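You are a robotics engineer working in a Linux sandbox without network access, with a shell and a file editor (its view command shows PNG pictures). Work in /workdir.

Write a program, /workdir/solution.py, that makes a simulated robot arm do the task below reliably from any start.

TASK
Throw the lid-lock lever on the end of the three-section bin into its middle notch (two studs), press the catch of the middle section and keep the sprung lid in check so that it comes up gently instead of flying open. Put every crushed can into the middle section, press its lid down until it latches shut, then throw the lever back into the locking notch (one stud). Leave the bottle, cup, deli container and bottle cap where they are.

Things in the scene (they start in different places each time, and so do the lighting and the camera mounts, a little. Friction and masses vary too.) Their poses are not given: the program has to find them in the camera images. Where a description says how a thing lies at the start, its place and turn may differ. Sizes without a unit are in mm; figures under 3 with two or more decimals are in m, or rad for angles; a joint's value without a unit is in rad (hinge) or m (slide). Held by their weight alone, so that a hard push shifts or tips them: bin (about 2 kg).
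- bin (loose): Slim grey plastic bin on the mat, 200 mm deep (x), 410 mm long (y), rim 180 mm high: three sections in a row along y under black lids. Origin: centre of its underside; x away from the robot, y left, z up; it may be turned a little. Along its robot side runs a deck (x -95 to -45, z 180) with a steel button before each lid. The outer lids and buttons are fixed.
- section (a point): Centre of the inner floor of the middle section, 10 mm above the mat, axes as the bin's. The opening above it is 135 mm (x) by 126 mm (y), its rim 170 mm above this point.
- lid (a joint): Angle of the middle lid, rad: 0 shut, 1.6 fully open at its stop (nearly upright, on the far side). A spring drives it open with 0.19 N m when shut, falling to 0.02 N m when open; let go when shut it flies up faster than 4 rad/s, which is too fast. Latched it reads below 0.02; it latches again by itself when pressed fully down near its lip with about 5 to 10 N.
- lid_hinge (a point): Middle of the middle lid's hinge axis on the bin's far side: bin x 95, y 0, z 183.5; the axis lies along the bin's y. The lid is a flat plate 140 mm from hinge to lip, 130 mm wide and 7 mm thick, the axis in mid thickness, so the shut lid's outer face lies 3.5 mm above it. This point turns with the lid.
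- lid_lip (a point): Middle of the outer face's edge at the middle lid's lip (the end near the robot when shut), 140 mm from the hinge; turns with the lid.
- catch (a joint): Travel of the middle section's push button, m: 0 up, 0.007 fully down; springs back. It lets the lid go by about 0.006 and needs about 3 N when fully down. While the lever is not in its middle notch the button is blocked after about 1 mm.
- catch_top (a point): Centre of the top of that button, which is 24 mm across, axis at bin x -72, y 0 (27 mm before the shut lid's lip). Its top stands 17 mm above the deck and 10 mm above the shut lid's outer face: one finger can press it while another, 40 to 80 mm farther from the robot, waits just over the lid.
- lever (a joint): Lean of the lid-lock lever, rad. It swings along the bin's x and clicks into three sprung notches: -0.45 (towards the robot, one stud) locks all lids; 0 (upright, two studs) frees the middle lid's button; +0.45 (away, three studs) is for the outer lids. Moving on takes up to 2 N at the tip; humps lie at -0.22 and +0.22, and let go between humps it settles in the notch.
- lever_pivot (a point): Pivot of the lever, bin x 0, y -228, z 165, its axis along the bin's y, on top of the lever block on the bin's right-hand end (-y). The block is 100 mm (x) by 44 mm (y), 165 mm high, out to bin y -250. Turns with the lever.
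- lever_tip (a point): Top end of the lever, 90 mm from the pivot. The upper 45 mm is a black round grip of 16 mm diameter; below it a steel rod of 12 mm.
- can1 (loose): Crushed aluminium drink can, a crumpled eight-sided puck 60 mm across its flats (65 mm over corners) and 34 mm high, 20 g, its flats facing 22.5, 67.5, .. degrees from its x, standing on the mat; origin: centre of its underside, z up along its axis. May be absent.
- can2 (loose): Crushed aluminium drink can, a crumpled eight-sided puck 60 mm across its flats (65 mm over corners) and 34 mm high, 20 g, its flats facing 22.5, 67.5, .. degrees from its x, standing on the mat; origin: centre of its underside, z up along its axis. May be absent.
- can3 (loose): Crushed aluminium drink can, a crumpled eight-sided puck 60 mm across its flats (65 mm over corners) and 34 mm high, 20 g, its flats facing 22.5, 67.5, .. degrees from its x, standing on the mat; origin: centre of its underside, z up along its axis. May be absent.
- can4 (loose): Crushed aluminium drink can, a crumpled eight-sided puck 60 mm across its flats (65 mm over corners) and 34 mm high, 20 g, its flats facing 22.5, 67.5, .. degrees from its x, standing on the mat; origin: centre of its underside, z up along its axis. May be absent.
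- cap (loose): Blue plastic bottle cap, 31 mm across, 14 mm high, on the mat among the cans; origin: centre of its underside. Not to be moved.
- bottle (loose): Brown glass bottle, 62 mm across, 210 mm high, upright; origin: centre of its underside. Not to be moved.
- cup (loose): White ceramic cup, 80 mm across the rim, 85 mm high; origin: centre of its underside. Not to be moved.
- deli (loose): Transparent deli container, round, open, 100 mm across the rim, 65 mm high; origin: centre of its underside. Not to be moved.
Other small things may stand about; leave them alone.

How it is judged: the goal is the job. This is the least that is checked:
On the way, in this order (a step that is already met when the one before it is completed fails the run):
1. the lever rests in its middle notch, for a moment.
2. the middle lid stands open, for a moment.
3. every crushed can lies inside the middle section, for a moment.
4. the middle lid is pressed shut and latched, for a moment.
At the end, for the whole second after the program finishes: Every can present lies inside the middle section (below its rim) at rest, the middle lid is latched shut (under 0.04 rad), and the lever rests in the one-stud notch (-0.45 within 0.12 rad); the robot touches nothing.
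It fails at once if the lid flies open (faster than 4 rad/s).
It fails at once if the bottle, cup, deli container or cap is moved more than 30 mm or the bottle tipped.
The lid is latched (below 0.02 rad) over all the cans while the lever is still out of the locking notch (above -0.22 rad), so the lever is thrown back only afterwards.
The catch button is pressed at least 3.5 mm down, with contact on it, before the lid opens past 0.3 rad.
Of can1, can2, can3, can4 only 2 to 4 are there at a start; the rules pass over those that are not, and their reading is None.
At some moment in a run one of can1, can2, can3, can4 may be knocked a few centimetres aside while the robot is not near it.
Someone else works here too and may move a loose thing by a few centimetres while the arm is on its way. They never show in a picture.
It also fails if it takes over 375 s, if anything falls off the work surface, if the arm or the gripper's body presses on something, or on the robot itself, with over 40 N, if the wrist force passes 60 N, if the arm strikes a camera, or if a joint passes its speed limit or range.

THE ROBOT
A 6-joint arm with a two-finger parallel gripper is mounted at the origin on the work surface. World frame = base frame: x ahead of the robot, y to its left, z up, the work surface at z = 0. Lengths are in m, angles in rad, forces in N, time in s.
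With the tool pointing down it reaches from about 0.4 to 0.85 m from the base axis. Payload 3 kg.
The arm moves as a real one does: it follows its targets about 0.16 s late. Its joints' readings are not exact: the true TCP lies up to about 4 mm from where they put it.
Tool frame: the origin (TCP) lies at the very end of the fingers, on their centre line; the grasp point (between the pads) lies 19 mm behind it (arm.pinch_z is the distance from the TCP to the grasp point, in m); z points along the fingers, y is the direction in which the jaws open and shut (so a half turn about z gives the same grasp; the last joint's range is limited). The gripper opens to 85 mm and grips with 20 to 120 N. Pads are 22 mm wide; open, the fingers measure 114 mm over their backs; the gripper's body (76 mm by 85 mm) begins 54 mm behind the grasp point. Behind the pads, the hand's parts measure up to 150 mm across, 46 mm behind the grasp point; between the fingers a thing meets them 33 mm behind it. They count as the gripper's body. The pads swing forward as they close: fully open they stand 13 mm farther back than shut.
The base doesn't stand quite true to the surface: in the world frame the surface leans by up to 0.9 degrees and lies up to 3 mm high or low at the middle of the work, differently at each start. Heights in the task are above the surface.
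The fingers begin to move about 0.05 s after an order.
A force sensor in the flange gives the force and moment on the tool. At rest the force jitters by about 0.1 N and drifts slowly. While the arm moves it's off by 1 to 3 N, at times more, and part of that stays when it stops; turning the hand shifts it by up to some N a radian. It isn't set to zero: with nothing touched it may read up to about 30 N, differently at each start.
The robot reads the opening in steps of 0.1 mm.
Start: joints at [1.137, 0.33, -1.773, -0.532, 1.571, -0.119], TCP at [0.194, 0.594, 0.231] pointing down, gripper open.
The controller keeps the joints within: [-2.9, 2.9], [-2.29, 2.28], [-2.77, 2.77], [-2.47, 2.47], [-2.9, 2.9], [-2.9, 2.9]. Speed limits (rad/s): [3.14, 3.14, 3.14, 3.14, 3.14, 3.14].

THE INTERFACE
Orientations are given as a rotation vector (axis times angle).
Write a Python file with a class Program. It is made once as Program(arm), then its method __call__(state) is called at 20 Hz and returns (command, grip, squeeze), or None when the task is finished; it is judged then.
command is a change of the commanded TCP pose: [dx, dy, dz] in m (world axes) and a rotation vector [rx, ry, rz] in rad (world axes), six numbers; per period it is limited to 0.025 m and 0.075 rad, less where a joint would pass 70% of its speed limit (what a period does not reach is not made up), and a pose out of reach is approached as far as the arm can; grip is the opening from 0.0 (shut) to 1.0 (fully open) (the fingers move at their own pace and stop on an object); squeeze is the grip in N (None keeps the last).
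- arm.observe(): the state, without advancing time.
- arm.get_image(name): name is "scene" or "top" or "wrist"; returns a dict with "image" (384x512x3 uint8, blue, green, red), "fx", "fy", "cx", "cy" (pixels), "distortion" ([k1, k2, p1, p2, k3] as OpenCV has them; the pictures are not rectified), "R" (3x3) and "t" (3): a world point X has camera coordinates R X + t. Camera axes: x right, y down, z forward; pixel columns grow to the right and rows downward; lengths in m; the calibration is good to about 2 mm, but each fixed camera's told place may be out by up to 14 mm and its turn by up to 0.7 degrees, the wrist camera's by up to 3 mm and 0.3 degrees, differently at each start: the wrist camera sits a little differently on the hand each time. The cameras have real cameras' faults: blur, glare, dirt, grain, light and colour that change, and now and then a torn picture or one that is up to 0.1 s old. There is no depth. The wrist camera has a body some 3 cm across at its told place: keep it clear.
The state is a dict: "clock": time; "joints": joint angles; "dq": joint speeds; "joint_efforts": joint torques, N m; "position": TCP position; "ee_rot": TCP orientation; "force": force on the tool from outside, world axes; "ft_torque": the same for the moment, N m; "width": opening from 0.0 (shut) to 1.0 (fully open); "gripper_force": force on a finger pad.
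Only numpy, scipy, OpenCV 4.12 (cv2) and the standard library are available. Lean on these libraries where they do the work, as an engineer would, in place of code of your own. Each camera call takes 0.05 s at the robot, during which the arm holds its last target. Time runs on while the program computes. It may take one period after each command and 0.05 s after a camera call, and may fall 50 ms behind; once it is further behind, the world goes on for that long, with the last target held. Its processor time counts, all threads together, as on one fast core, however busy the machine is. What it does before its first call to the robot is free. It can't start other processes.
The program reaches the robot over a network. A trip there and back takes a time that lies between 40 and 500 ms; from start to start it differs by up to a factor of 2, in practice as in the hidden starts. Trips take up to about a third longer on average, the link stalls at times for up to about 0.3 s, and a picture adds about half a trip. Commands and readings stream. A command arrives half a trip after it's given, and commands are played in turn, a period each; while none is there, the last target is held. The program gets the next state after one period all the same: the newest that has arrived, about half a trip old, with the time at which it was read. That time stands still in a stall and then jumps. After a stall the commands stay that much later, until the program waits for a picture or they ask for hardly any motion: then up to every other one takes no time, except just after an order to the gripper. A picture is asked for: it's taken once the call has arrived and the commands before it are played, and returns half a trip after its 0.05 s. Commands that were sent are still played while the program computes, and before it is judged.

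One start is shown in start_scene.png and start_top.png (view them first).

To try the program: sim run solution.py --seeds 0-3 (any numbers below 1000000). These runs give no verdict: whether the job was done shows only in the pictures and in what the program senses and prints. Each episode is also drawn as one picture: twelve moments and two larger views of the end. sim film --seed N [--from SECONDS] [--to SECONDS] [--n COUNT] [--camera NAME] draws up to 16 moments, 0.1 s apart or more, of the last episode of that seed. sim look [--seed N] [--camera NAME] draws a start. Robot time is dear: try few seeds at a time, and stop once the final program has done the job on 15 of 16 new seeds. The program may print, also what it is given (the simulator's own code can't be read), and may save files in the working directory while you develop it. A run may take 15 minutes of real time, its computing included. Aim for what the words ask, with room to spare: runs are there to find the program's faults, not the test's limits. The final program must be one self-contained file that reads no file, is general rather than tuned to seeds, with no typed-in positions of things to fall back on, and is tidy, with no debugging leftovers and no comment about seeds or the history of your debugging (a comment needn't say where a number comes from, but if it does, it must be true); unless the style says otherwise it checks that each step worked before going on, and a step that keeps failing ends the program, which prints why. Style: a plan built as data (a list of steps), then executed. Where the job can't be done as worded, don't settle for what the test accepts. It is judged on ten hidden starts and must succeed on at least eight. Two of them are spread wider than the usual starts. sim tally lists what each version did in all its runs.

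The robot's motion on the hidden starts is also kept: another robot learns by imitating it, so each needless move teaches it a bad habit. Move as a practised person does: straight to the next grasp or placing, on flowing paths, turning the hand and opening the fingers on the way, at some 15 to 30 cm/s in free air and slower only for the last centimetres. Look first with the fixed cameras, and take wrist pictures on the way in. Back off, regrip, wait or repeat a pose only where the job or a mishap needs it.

View /workdir/start_scene.png

View /workdir/start_top.png

```bash
cd /workdir; ls -la; sim --help; sim run --help; sim look --help; sim film --help; nproc; python3 -c "import cv2, scipy, numpy; print(cv2.__version__, scipy.__version__, numpy.__version__)"; pip list 2>/dev/null
```

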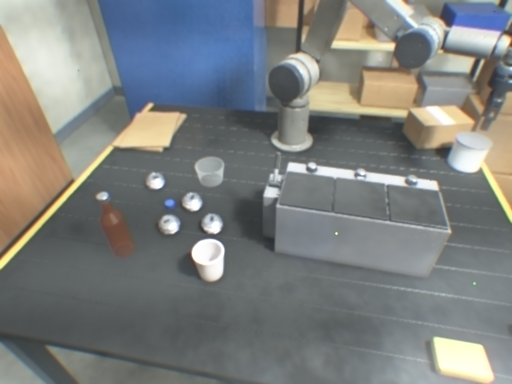

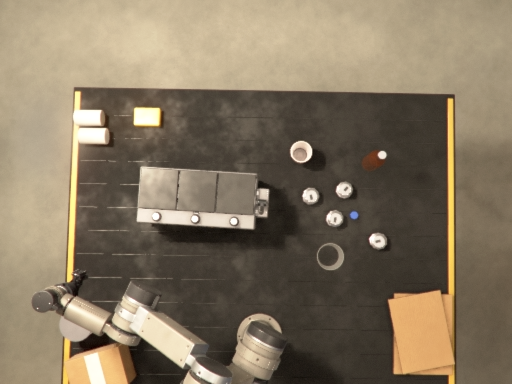

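```text
total 460
drwxr-xr-x  3 agent agent   4096 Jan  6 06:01 .
drwxr-xr-x 23 root  root    4096 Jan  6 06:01 ..
drwxr-xr-x  2 agent agent   4096 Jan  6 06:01 pics
-rw-r--r--  1 agent agent 210419 Jan  1  1970 start_scene.png
-rw-r--r--  1 agent agent 245081 Jan  1  1970 start_top.png
usage: sim [-h] {run,look,film,tally} ...

positional arguments:
  {run,look,film,tally}

options:
  -h, --help            show this help message and exit
usage: sim run [-h] [--seeds SEEDS] [--film] program

positional arguments:
  program

options:
  -h, --help     show this help message and exit
  --seeds SEEDS
  --film
usage: sim look [-h] [--seed SEED] [--camera CAMERA]

options:
  -h, --help       show this help message and exit
  --seed SEED
  --camera CAMERA
usage: sim film [-h] [--seed SEED] [--from START] [--to STOP] [--n N]
                [--camera CAMERA]

options:
  -h, --help       show this help message and exit
  --seed SEED
  --from START
  --to STOP
  --n N
  --camera CAMERA
4
4.12.0 1.16.1 2.3.5
```

```bash
cd /workdir; for s in 1 2 3; do sim look --seed $s; done; sim look --seed 1 --camera wrist; sim look --seed 1 --camera top;  ls -la pics; sim tally
```

```text
picture: /workdir/pics/look_1.png
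picture: /workdir/pics/look_2.png
picture: /workdir/pics/look_3.png
picture: /workdir/pics/look_4.png
picture: /workdir/pics/look_5.png
total 1208
drwxr-xr-x 2 agent agent   4096 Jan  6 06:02 .
drwxr-xr-x 3 agent agent   4096 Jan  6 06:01 ..
-rw-r--r-- 1 agent agent 210917 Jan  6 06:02 look_1.png
-rw-r--r-- 1 agent agent 219488 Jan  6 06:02 look_2.png
-rw-r--r-- 1 agent agent 215004 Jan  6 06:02 look_3.png
-rw-r--r-- 1 agent agent 343747 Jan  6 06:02 look_4.png
-rw-r--r-- 1 agent agent 231156 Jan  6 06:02 look_5.png
no runs yet
```

```bash
cd /workdir; for s in 2 3 4 5 6; do sim look --seed $s --camera top; done; python3 -c "
import cv2,numpy as np
im=[cv2.imread(f'pics/look_{i}.png') for i in range(1,11)]
print([i.shape for i in im])
cv2.imwrite('m1.png',np.vstack([np.hstack(im[0:2]),np.hstack(im[2:4])]))
cv2.imwrite('m2.png',np.vstack([np.hstack(im[4:7]),np.hstack(im[7:10])]))
"
```

View /workdir/m1.png

View /workdir/m2.png

```text
picture: /workdir/pics/look_6.png
picture: /workdir/pics/look_7.png
picture: /workdir/pics/look_8.png
picture: /workdir/pics/look_9.png
picture: /workdir/pics/look_10.png
[(384, 512, 3), (384, 512, 3), (384, 512, 3), (384, 512, 3), (384, 512, 3), (384, 512, 3), (384, 512, 3), (384, 512, 3), (384, 512, 3), (384, 512, 3)]
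```

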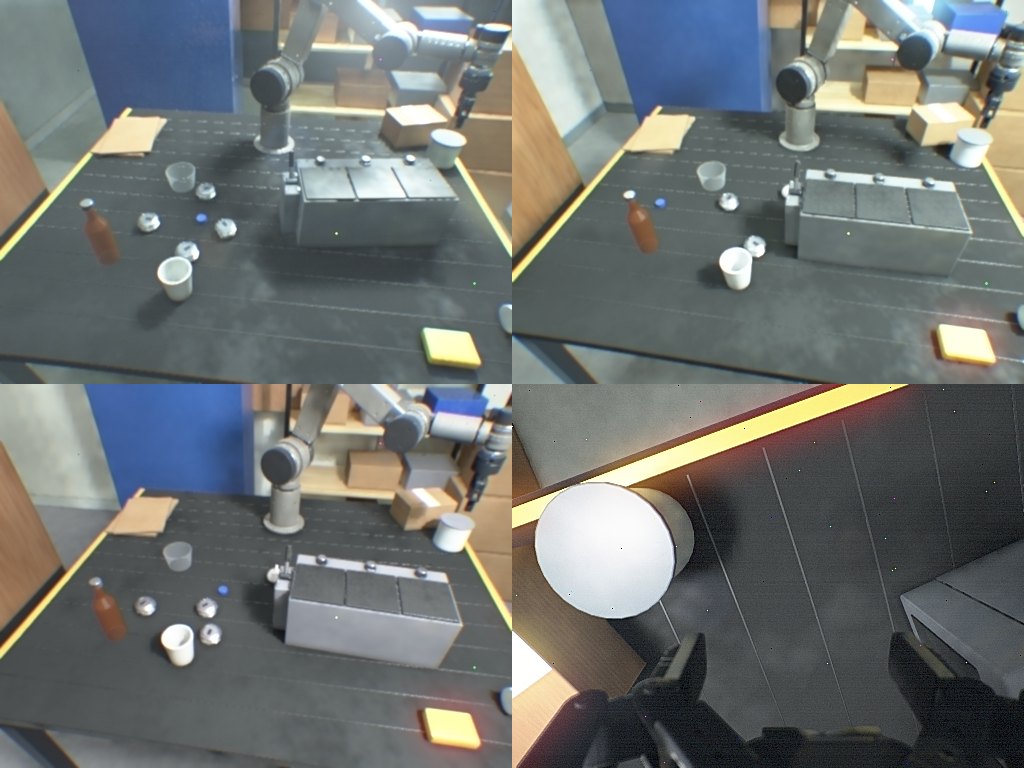

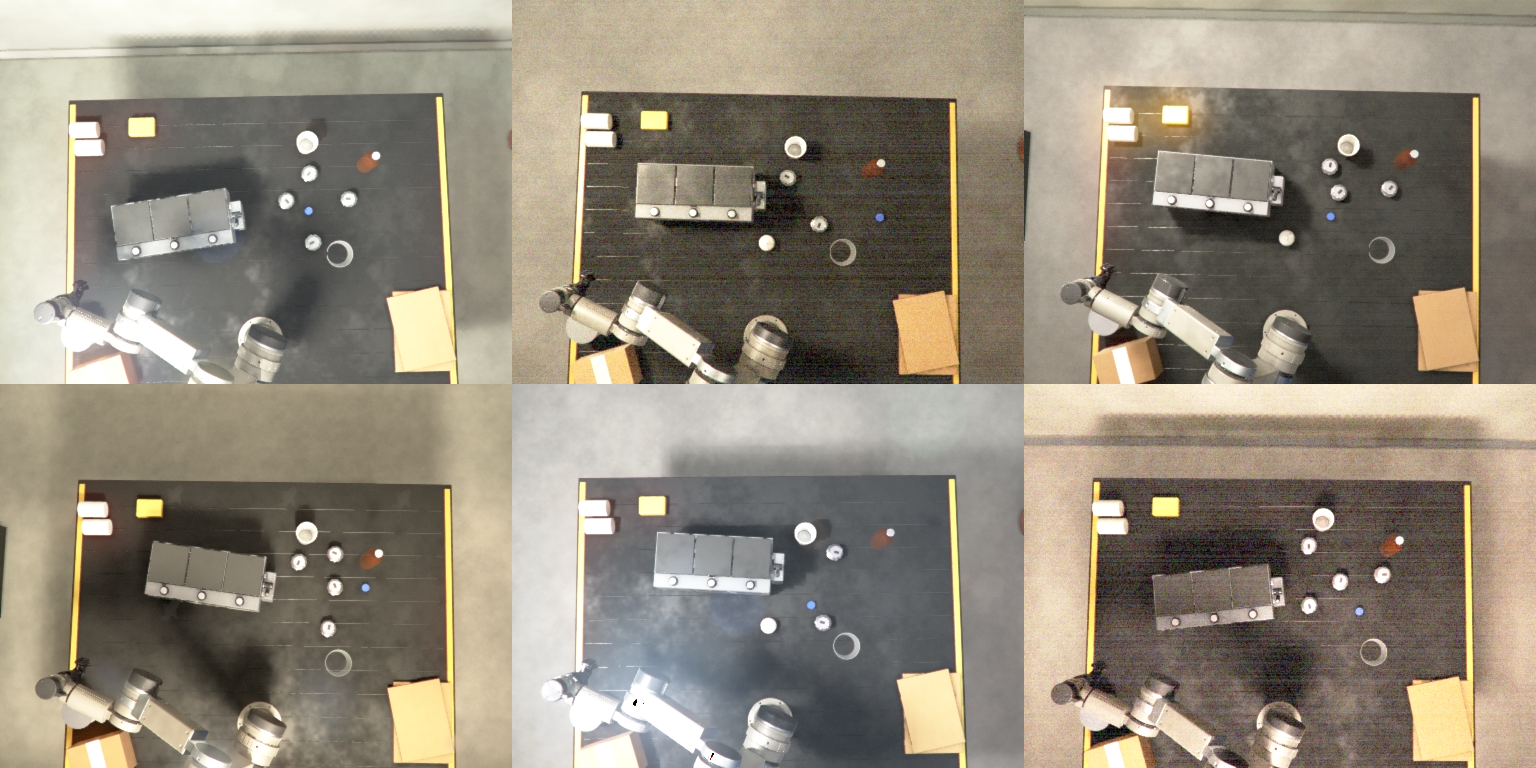

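```bash
cd /workdir; mkdir -p data; cat > probe0.py <<'E'
import numpy as np, pickle, time, os
class Program:
    def __init__(s, arm):
        s.arm=arm
    def __call__(s, st):
        a=s.arm
        d={'st':st}
        for n in ['top','scene','wrist']:
            d[n]=a.get_image(n); print(n,a.observe()['clock'])
        d['top2']=a.get_image('top')
        k=len([f for f in os.listdir('/workdir/data') if f.startswith('p0_')])
        pickle.dump(d,open(f'/workdir/data/p0_{k}.pkl','wb'))
        print(k,st,a.pinch_z,[x for x in dir(a) if x[0]!='_'])
        for n in ['top','scene','wrist']: print({k:v for k,v in d[n].items() if k!='image'})
        return None
E
time sim run probe0.py --seeds 2; ls data
```

```text
seed 2: ran (2.99 s)
  peaks (forces smoothed over 0.04 s; joint_speed as a share of its limit): {'wrist_N': 0.02, 'joint_speed': 0.0}
  printed:
    top 0.3083
    scene 0.7
    wrist 1.1417
    0 {'clock': 0.0, 'joints': array([ 1.13702426,  0.33039955, -1.77325598, -0.5316657 ,  1.57077707,
           -0.11896287]), 'dq': array([-0.0003712 , -0.00051582,  0.00057456,  0.00021737,  0.00100239,
           -0.0005261 ]), 'joint_efforts': array([ 5.24904813e-03, -4.96015132e+01,  2.79270602e+01, -5.63102906e+00,
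           -1.70023219e-03, -2.53738791e-03]), 'position': array([0.1934146 , 0.59407463, 0.23073093]), 'ee_rot': array([ 2.54171716e+00,  1.84540397e+00, -1.62201244e-03]), 'force': array([ -0.33444007,  -2.8528914 , -11.77828617]), 'ft_torque': array([ 0.09688311,  0.16382444, -0.0405406 ]), 'gripper_force': 0.0, 'width': 1.0006440281030444} 0.0187 ['PlanningError', 'get_image', 'observe', 'pinch_z']
    {'fx': 487.04, 'fy': 487.04, 'cx': 267.65999999999997, 'cy': 199.82000000000002, 'distortion': array([-0.0148,  0.    ,  0.    ,  0.    ,  0.    ]), 'R': array([[ 0.01329616, -0.99989832,  0.00515473],
           [-0.99603241, -0.01369805, -0.08793063],
           [ 0.0879923 , -0.00396514, -0.99611326]]), 't': array([-0.04899883,  0.54040746,  1.86308282])}
    {'fx': 338.62399999999997, 'fy': 338.62399999999997, 'cx': 255.5, 'cy': 191.5, 'distortion': array([-0.05,  0.06,  0.  ,  0.  ,  0.  ]), 'R': array([[-0.15954397,  0.98718987, -0.00137007],
           [ 0.64898303,  0.10383892, -0.75368329],
           [-0.74388625, -0.12113478, -0.65723635]]), 't': array([ 0.12158514, -0.22411041,  1.44243462])}
    {'fx': 314.064, 'fy': 313.24, 'cx': 253.82800000000003, 'cy': 194.172, 'distortion': array([-5.113e-02,  5.475e-02, -3.000e-05,  4.200e-04, -1.768e-02]), 'R': array([[ 9.50951053e-01, -3.09340783e-01,  6.12000582e-04],
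           [-2.96795240e-01, -9.11823240e-01,  2.83709295e-01],
           [-8.72048193e-02, -2.69975292e-01, -9.58910142e-01]]), 't': array([0.01629835, 0.56363728, 0.55562932])}
1 run
p0_0.pkl

real	0m9.013s
user	0m0.061s
sys	0m0.024s
```

```bash
cd /workdir; cat > an0.py <<'E'
import pickle,numpy as np,cv2
from scipy.spatial.transform import Rotation as Ro
np.set_printoptions(precision=4,suppress=True)
d=pickle.load(open('data/p0_0.pkl','rb'))
st=d['st'];Rt=Ro.from_rotvec(st['ee_rot']).as_matrix();print(Rt)
for n in ['top','scene','wrist']:
    c=d[n];print(n,-c['R'].T@c['t'])
c=d['wrist'];print(Rt.T@(-c['R'].T@c['t']-st['position']));print(Rt.T@c['R'].T)
def bp(c,uv,z):
    K=np.array([[c['fx'],0,c['cx']],[0,c['fy'],c['cy']],[0,0,1]])
    p=cv2.undistortPoints(np.array([[uv]],float),K,c['distortion'])[0,0]
    o=-c['R'].T@c['t'];r=c['R'].T@np.r_[p,1];return o+r*(z-o[2])/r[2]
for nm,uv,z in [('btn',(181,213),.197),('can',(276,177),.03),('can',(307,224),.03),('ball',(254,243),.03),('cup',(283,147),.085),('bottle',(369,163),.21),('deli',(331,252),.06),('cap',(368,217),.01)]: print(nm,bp(d['top'],uv,z))
cv2.imwrite('m1.png',np.vstack([cv2.resize(d['top']['image'][120:280,110:400],None,fx=4,fy=4,interpolation=cv2.INTER_CUBIC),cv2.resize(d['scene']['image'][140:300,190:480],None,fx=4,fy=4,interpolation=cv2.INTER_CUBIC)]))
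E
python3 an0.py
```

View /workdir/m1.png

```text
[[ 0.3096  0.9509 -0.0005]
 [ 0.9509 -0.3096 -0.0011]
 [-0.0012 -0.0001 -1.    ]]
top [ 0.375  -0.0342  1.9036]
scene [1.2378 0.078  0.7793]
wrist [0.2002 0.669  0.3729]
[ 0.0732 -0.0167 -0.1422]
[[ 0.0003 -0.9592 -0.2826]
 [ 1.      0.0001  0.0008]
 [-0.0007 -0.2826  0.9592]]
btn [0.4751 0.2623 0.197 ]
can [ 0.6298 -0.0728  0.03  ]
can [ 0.4492 -0.1942  0.03  ]
ball [0.3737 0.0085 0.03  ]
cup [ 0.7372 -0.0968  0.085 ]
bottle [ 0.6596 -0.396   0.21  ]
deli [ 0.3437 -0.2829  0.06  ]
cap [ 0.4804 -0.4337  0.01  ]
```

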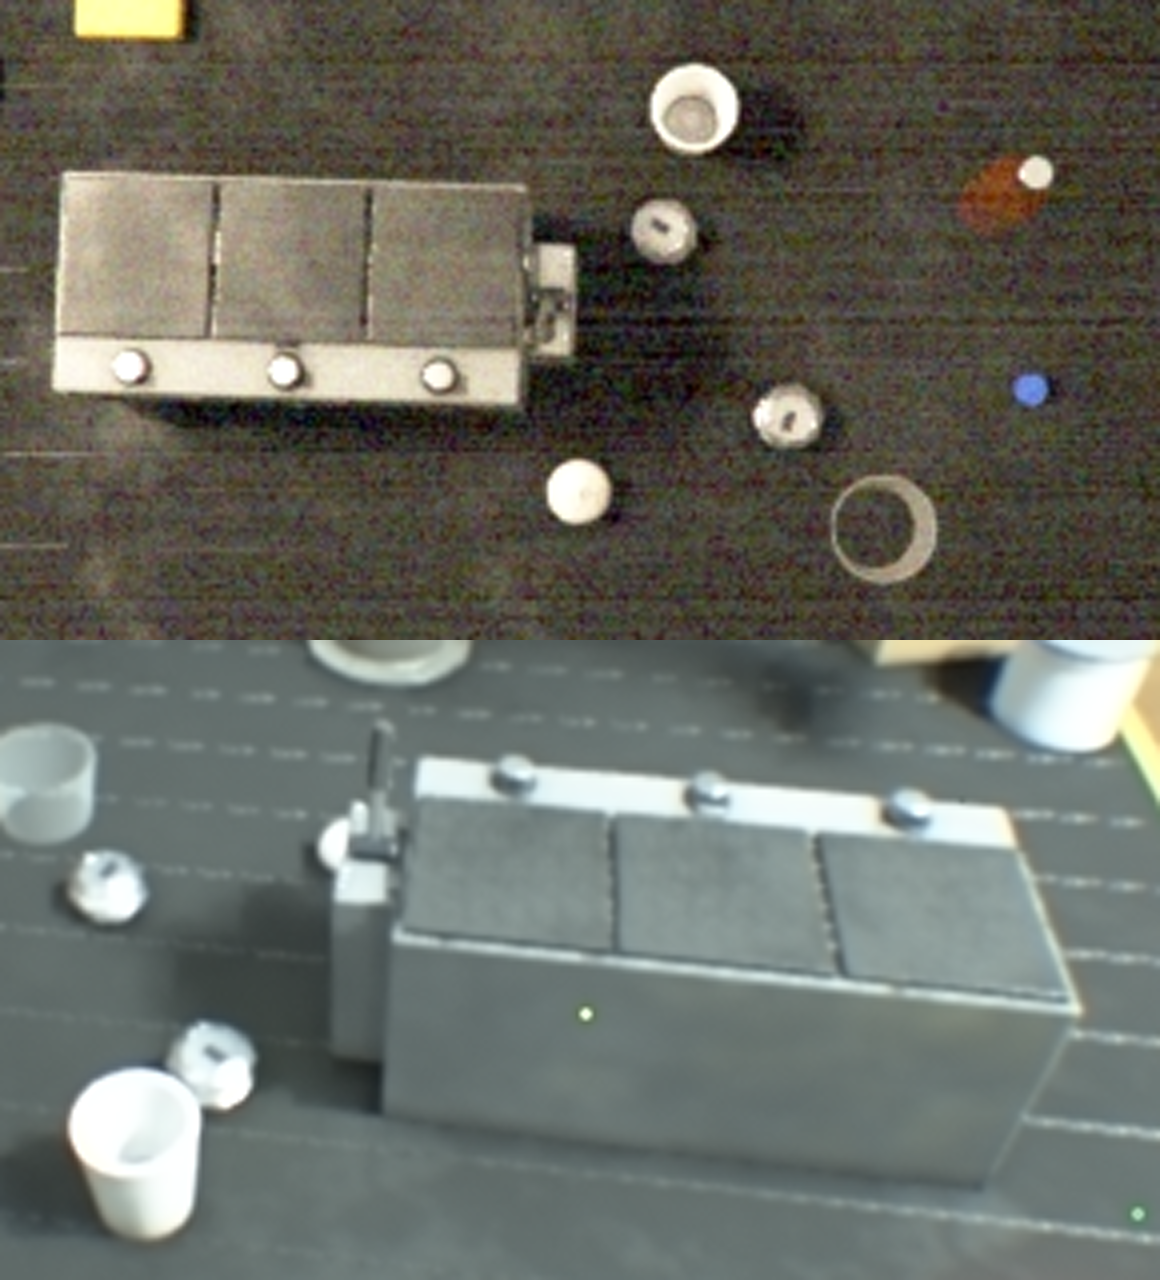

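```bash
cd /workdir; mkdir -p looks; time (for s in $(seq 0 47); do for c in top scene; do p=$(sim look --seed $s --camera $c | sed 's/picture: //'); mv $p looks/${c}_$s.png; done; done); python3 -c "
import cv2,numpy as np
for k in range(2):
  im=[cv2.imread(f'looks/top_{i}.png')[90:320,80:450] for i in range(24*k,24*k+24)]
  for j,i in enumerate(im): cv2.putText(i,str(24*k+j),(300,220),0,.6,(0,255,0),2)
  cv2.imwrite(f'm{k+1}.png',np.vstack([np.hstack(im[r*4:r*4+4]) for r in range(6)]))
"; sim tally
```

View /workdir/m1.png

View /workdir/m2.png

```text
version 1, probe0.py: 1 runs, on seeds 2; peak wrist force 0 N, highest fall 0 mm
The program as it stands hasn't run.

real	4m3.839s
user	0m4.587s
sys	0m1.597s
```

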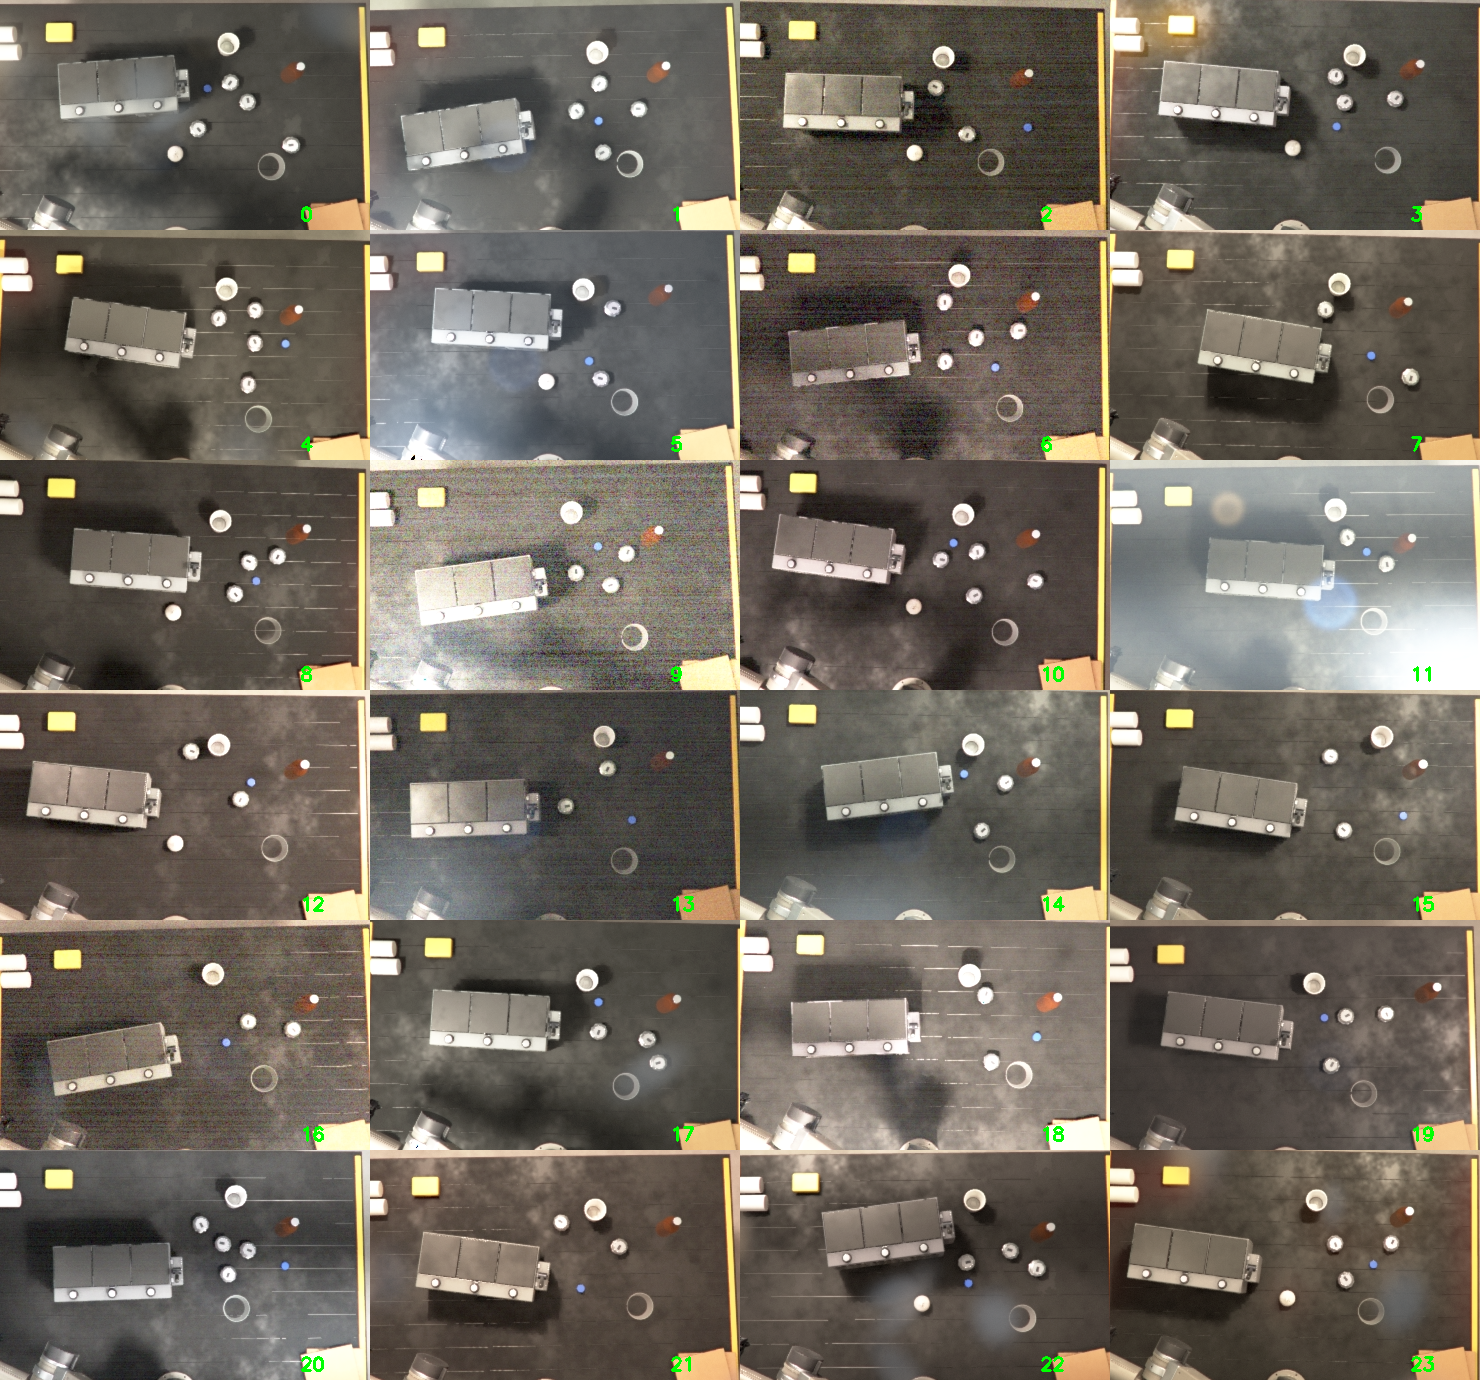

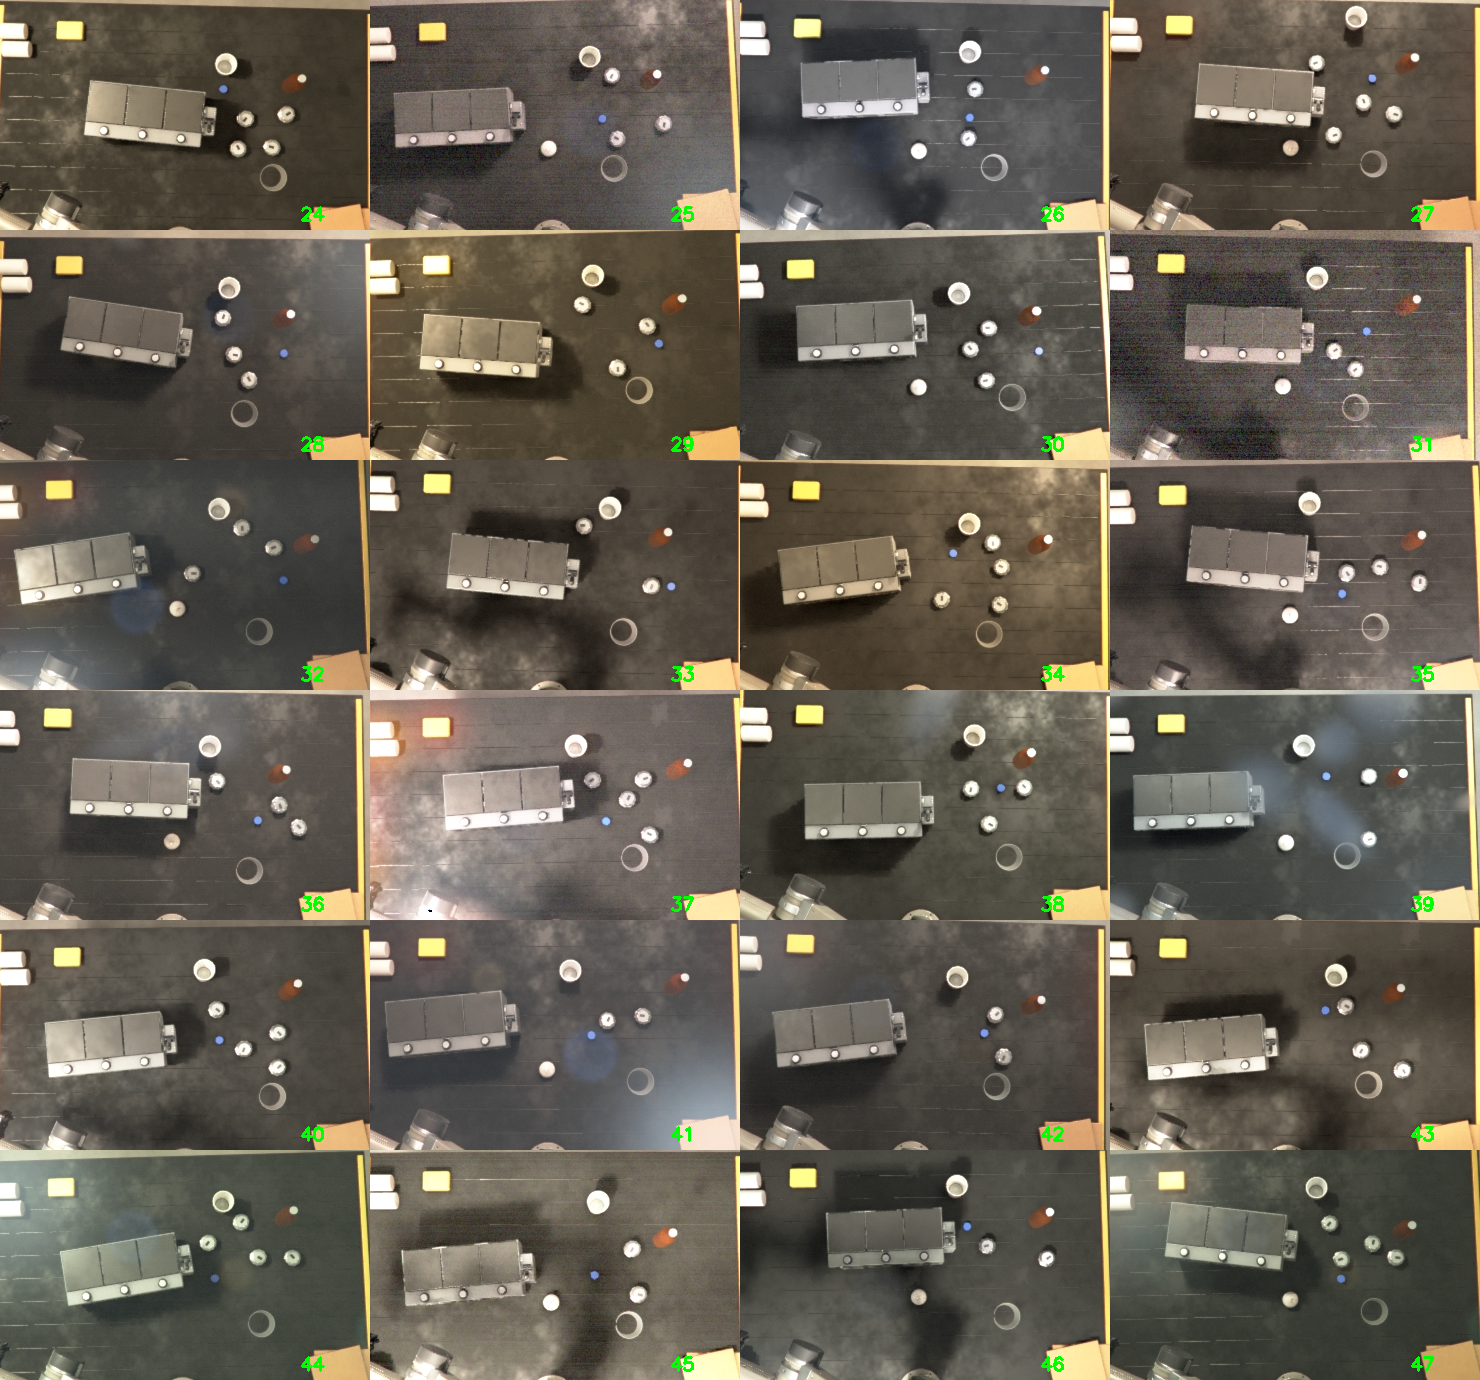

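```bash
cd /workdir; cat > probe1.py <<'E'
import numpy as np, pickle
from scipy.spatial.transform import Rotation as Ro
def rot(q): return Ro.from_rotvec([q[4],q[5],0])*Ro.from_euler('z',q[3])*Ro.from_euler('x',np.pi)
class Program:
    def __init__(s, arm):
        s.arm=arm; s.g=None; s.log=[]; s.pics=[]; s.grip=1.0
    def __call__(s, st):
        s.st=st
        if s.g is None:
            R=Ro.from_rotvec(st['ee_rot']); m=R.as_matrix()
            s.q=np.r_[st['position'],np.arctan2(m[1,0],m[0,0]),0,0]; s.R=R; s.g=s.run()
        try: q=next(s.g)
        except StopIteration:
            pickle.dump((s.log,s.pics),open('/workdir/data/p1.pkl','wb')); return None
        R=rot(q); c=np.r_[q[:3]-s.q[:3],(R*s.R.inv()).as_rotvec()]; s.q=q.copy(); s.R=R
        s.log.append((dict(st),q.copy(),s.grip))
        return c,s.grip,30
    def go(s,x,y,z,yaw,v=.25):
        a=s.q.copy(); b=np.array([x,y,z,np.radians(yaw),0,0])
        T=max(np.linalg.norm(b[:3]-a[:3])/v*1.5,abs(b[3]-a[3])*1.5,.5); n=int(T*20)
        for i in range(1,n+1):
            u=i/n; yield a+(b-a)*(3*u*u-2*u**3)
    def wait(s,n):
        for i in range(n): yield s.q
    def pic(s,*names):
        yield from s.wait(4)
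        for n in names:
            p=s.arm.get_image(n); p['st']=s.arm.observe(); p['q']=s.q.copy(); p['name']=n; s.pics.append(p)
    def run(s):
        yield from s.pic('top','scene')
        s.grip=.55
        yield from s.go(.50,.40,.33,90); yield from s.pic('wrist')
        yield from s.go(.52,.15,.31,90); yield from s.pic('wrist')
        yield from s.go(.52,.05,.29,90); yield from s.pic('wrist','top','scene')
        yield from s.go(.50,.26,.24,90); yield from s.pic('wrist','top','scene')
        s.grip=0
        yield from s.go(.53,.26,.215,90); yield from s.pic('wrist')
        yield from s.wait(10)
        f0=s.st['force'][2]
        for i in range(220):
            if s.st['force'][2]-f0>6: break
            yield s.q-np.array([0,0,.0002,0,0,0])
        yield from s.wait(15)
        for i in range(30): yield s.q+np.array([0,0,.0002,0,0,0])
        yield from s.go(.53,.26,.31,90); s.grip=1
        yield from s.go(.45,-.15,.30,90); yield from s.pic('wrist','top')
        yield from s.go(.45,-.194,.12,90); yield from s.pic('wrist')
        yield from s.go(.45,-.194,.07,90); yield from s.pic('wrist')
        yield from s.go(.45,-.194,.15,45)
        yield from s.go(.375,-.03,.15,0); yield from s.pic('wrist')
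        yield from s.go(.45,-.15,.25,0)
        yield from s.go(.63,-.09,.20,0); yield from s.pic('wrist')
E
sim run probe1.py --seeds 2; cat > an1.py <<'E'
import pickle,numpy as np,cv2
log,pics=pickle.load(open('data/p1.pkl','rb'))
w=[p['image'] for p in pics if p['name']=='wrist']
while len(w)%3: w.append(w[0]*0)
cv2.imwrite('m1.png',np.vstack([np.hstack(w[i:i+3]) for i in range(0,len(w),3)]))
E
python3 an1.py; python3 -c "import matplotlib; print(matplotlib.__version__)"
```

View /workdir/m1.png

```text
seed 2: ran (37.26 s)
  peaks (forces smoothed over 0.04 s; joint_speed as a share of its limit): {'wrist_N': 14.88, 'joint_speed': 0.43}; upsets: ['can1 was moved 19 mm at 28.2 s']
seed 2 drawn, picture: /workdir/pics/film_2_2.png
1 run
Traceback (most recent call last):
  File "<string>", line 1, in <module>
    import matplotlib; print(matplotlib.__version__)
    ^^^^^^^^^^^^^^^^^
ModuleNotFoundError: No module named 'matplotlib'
```

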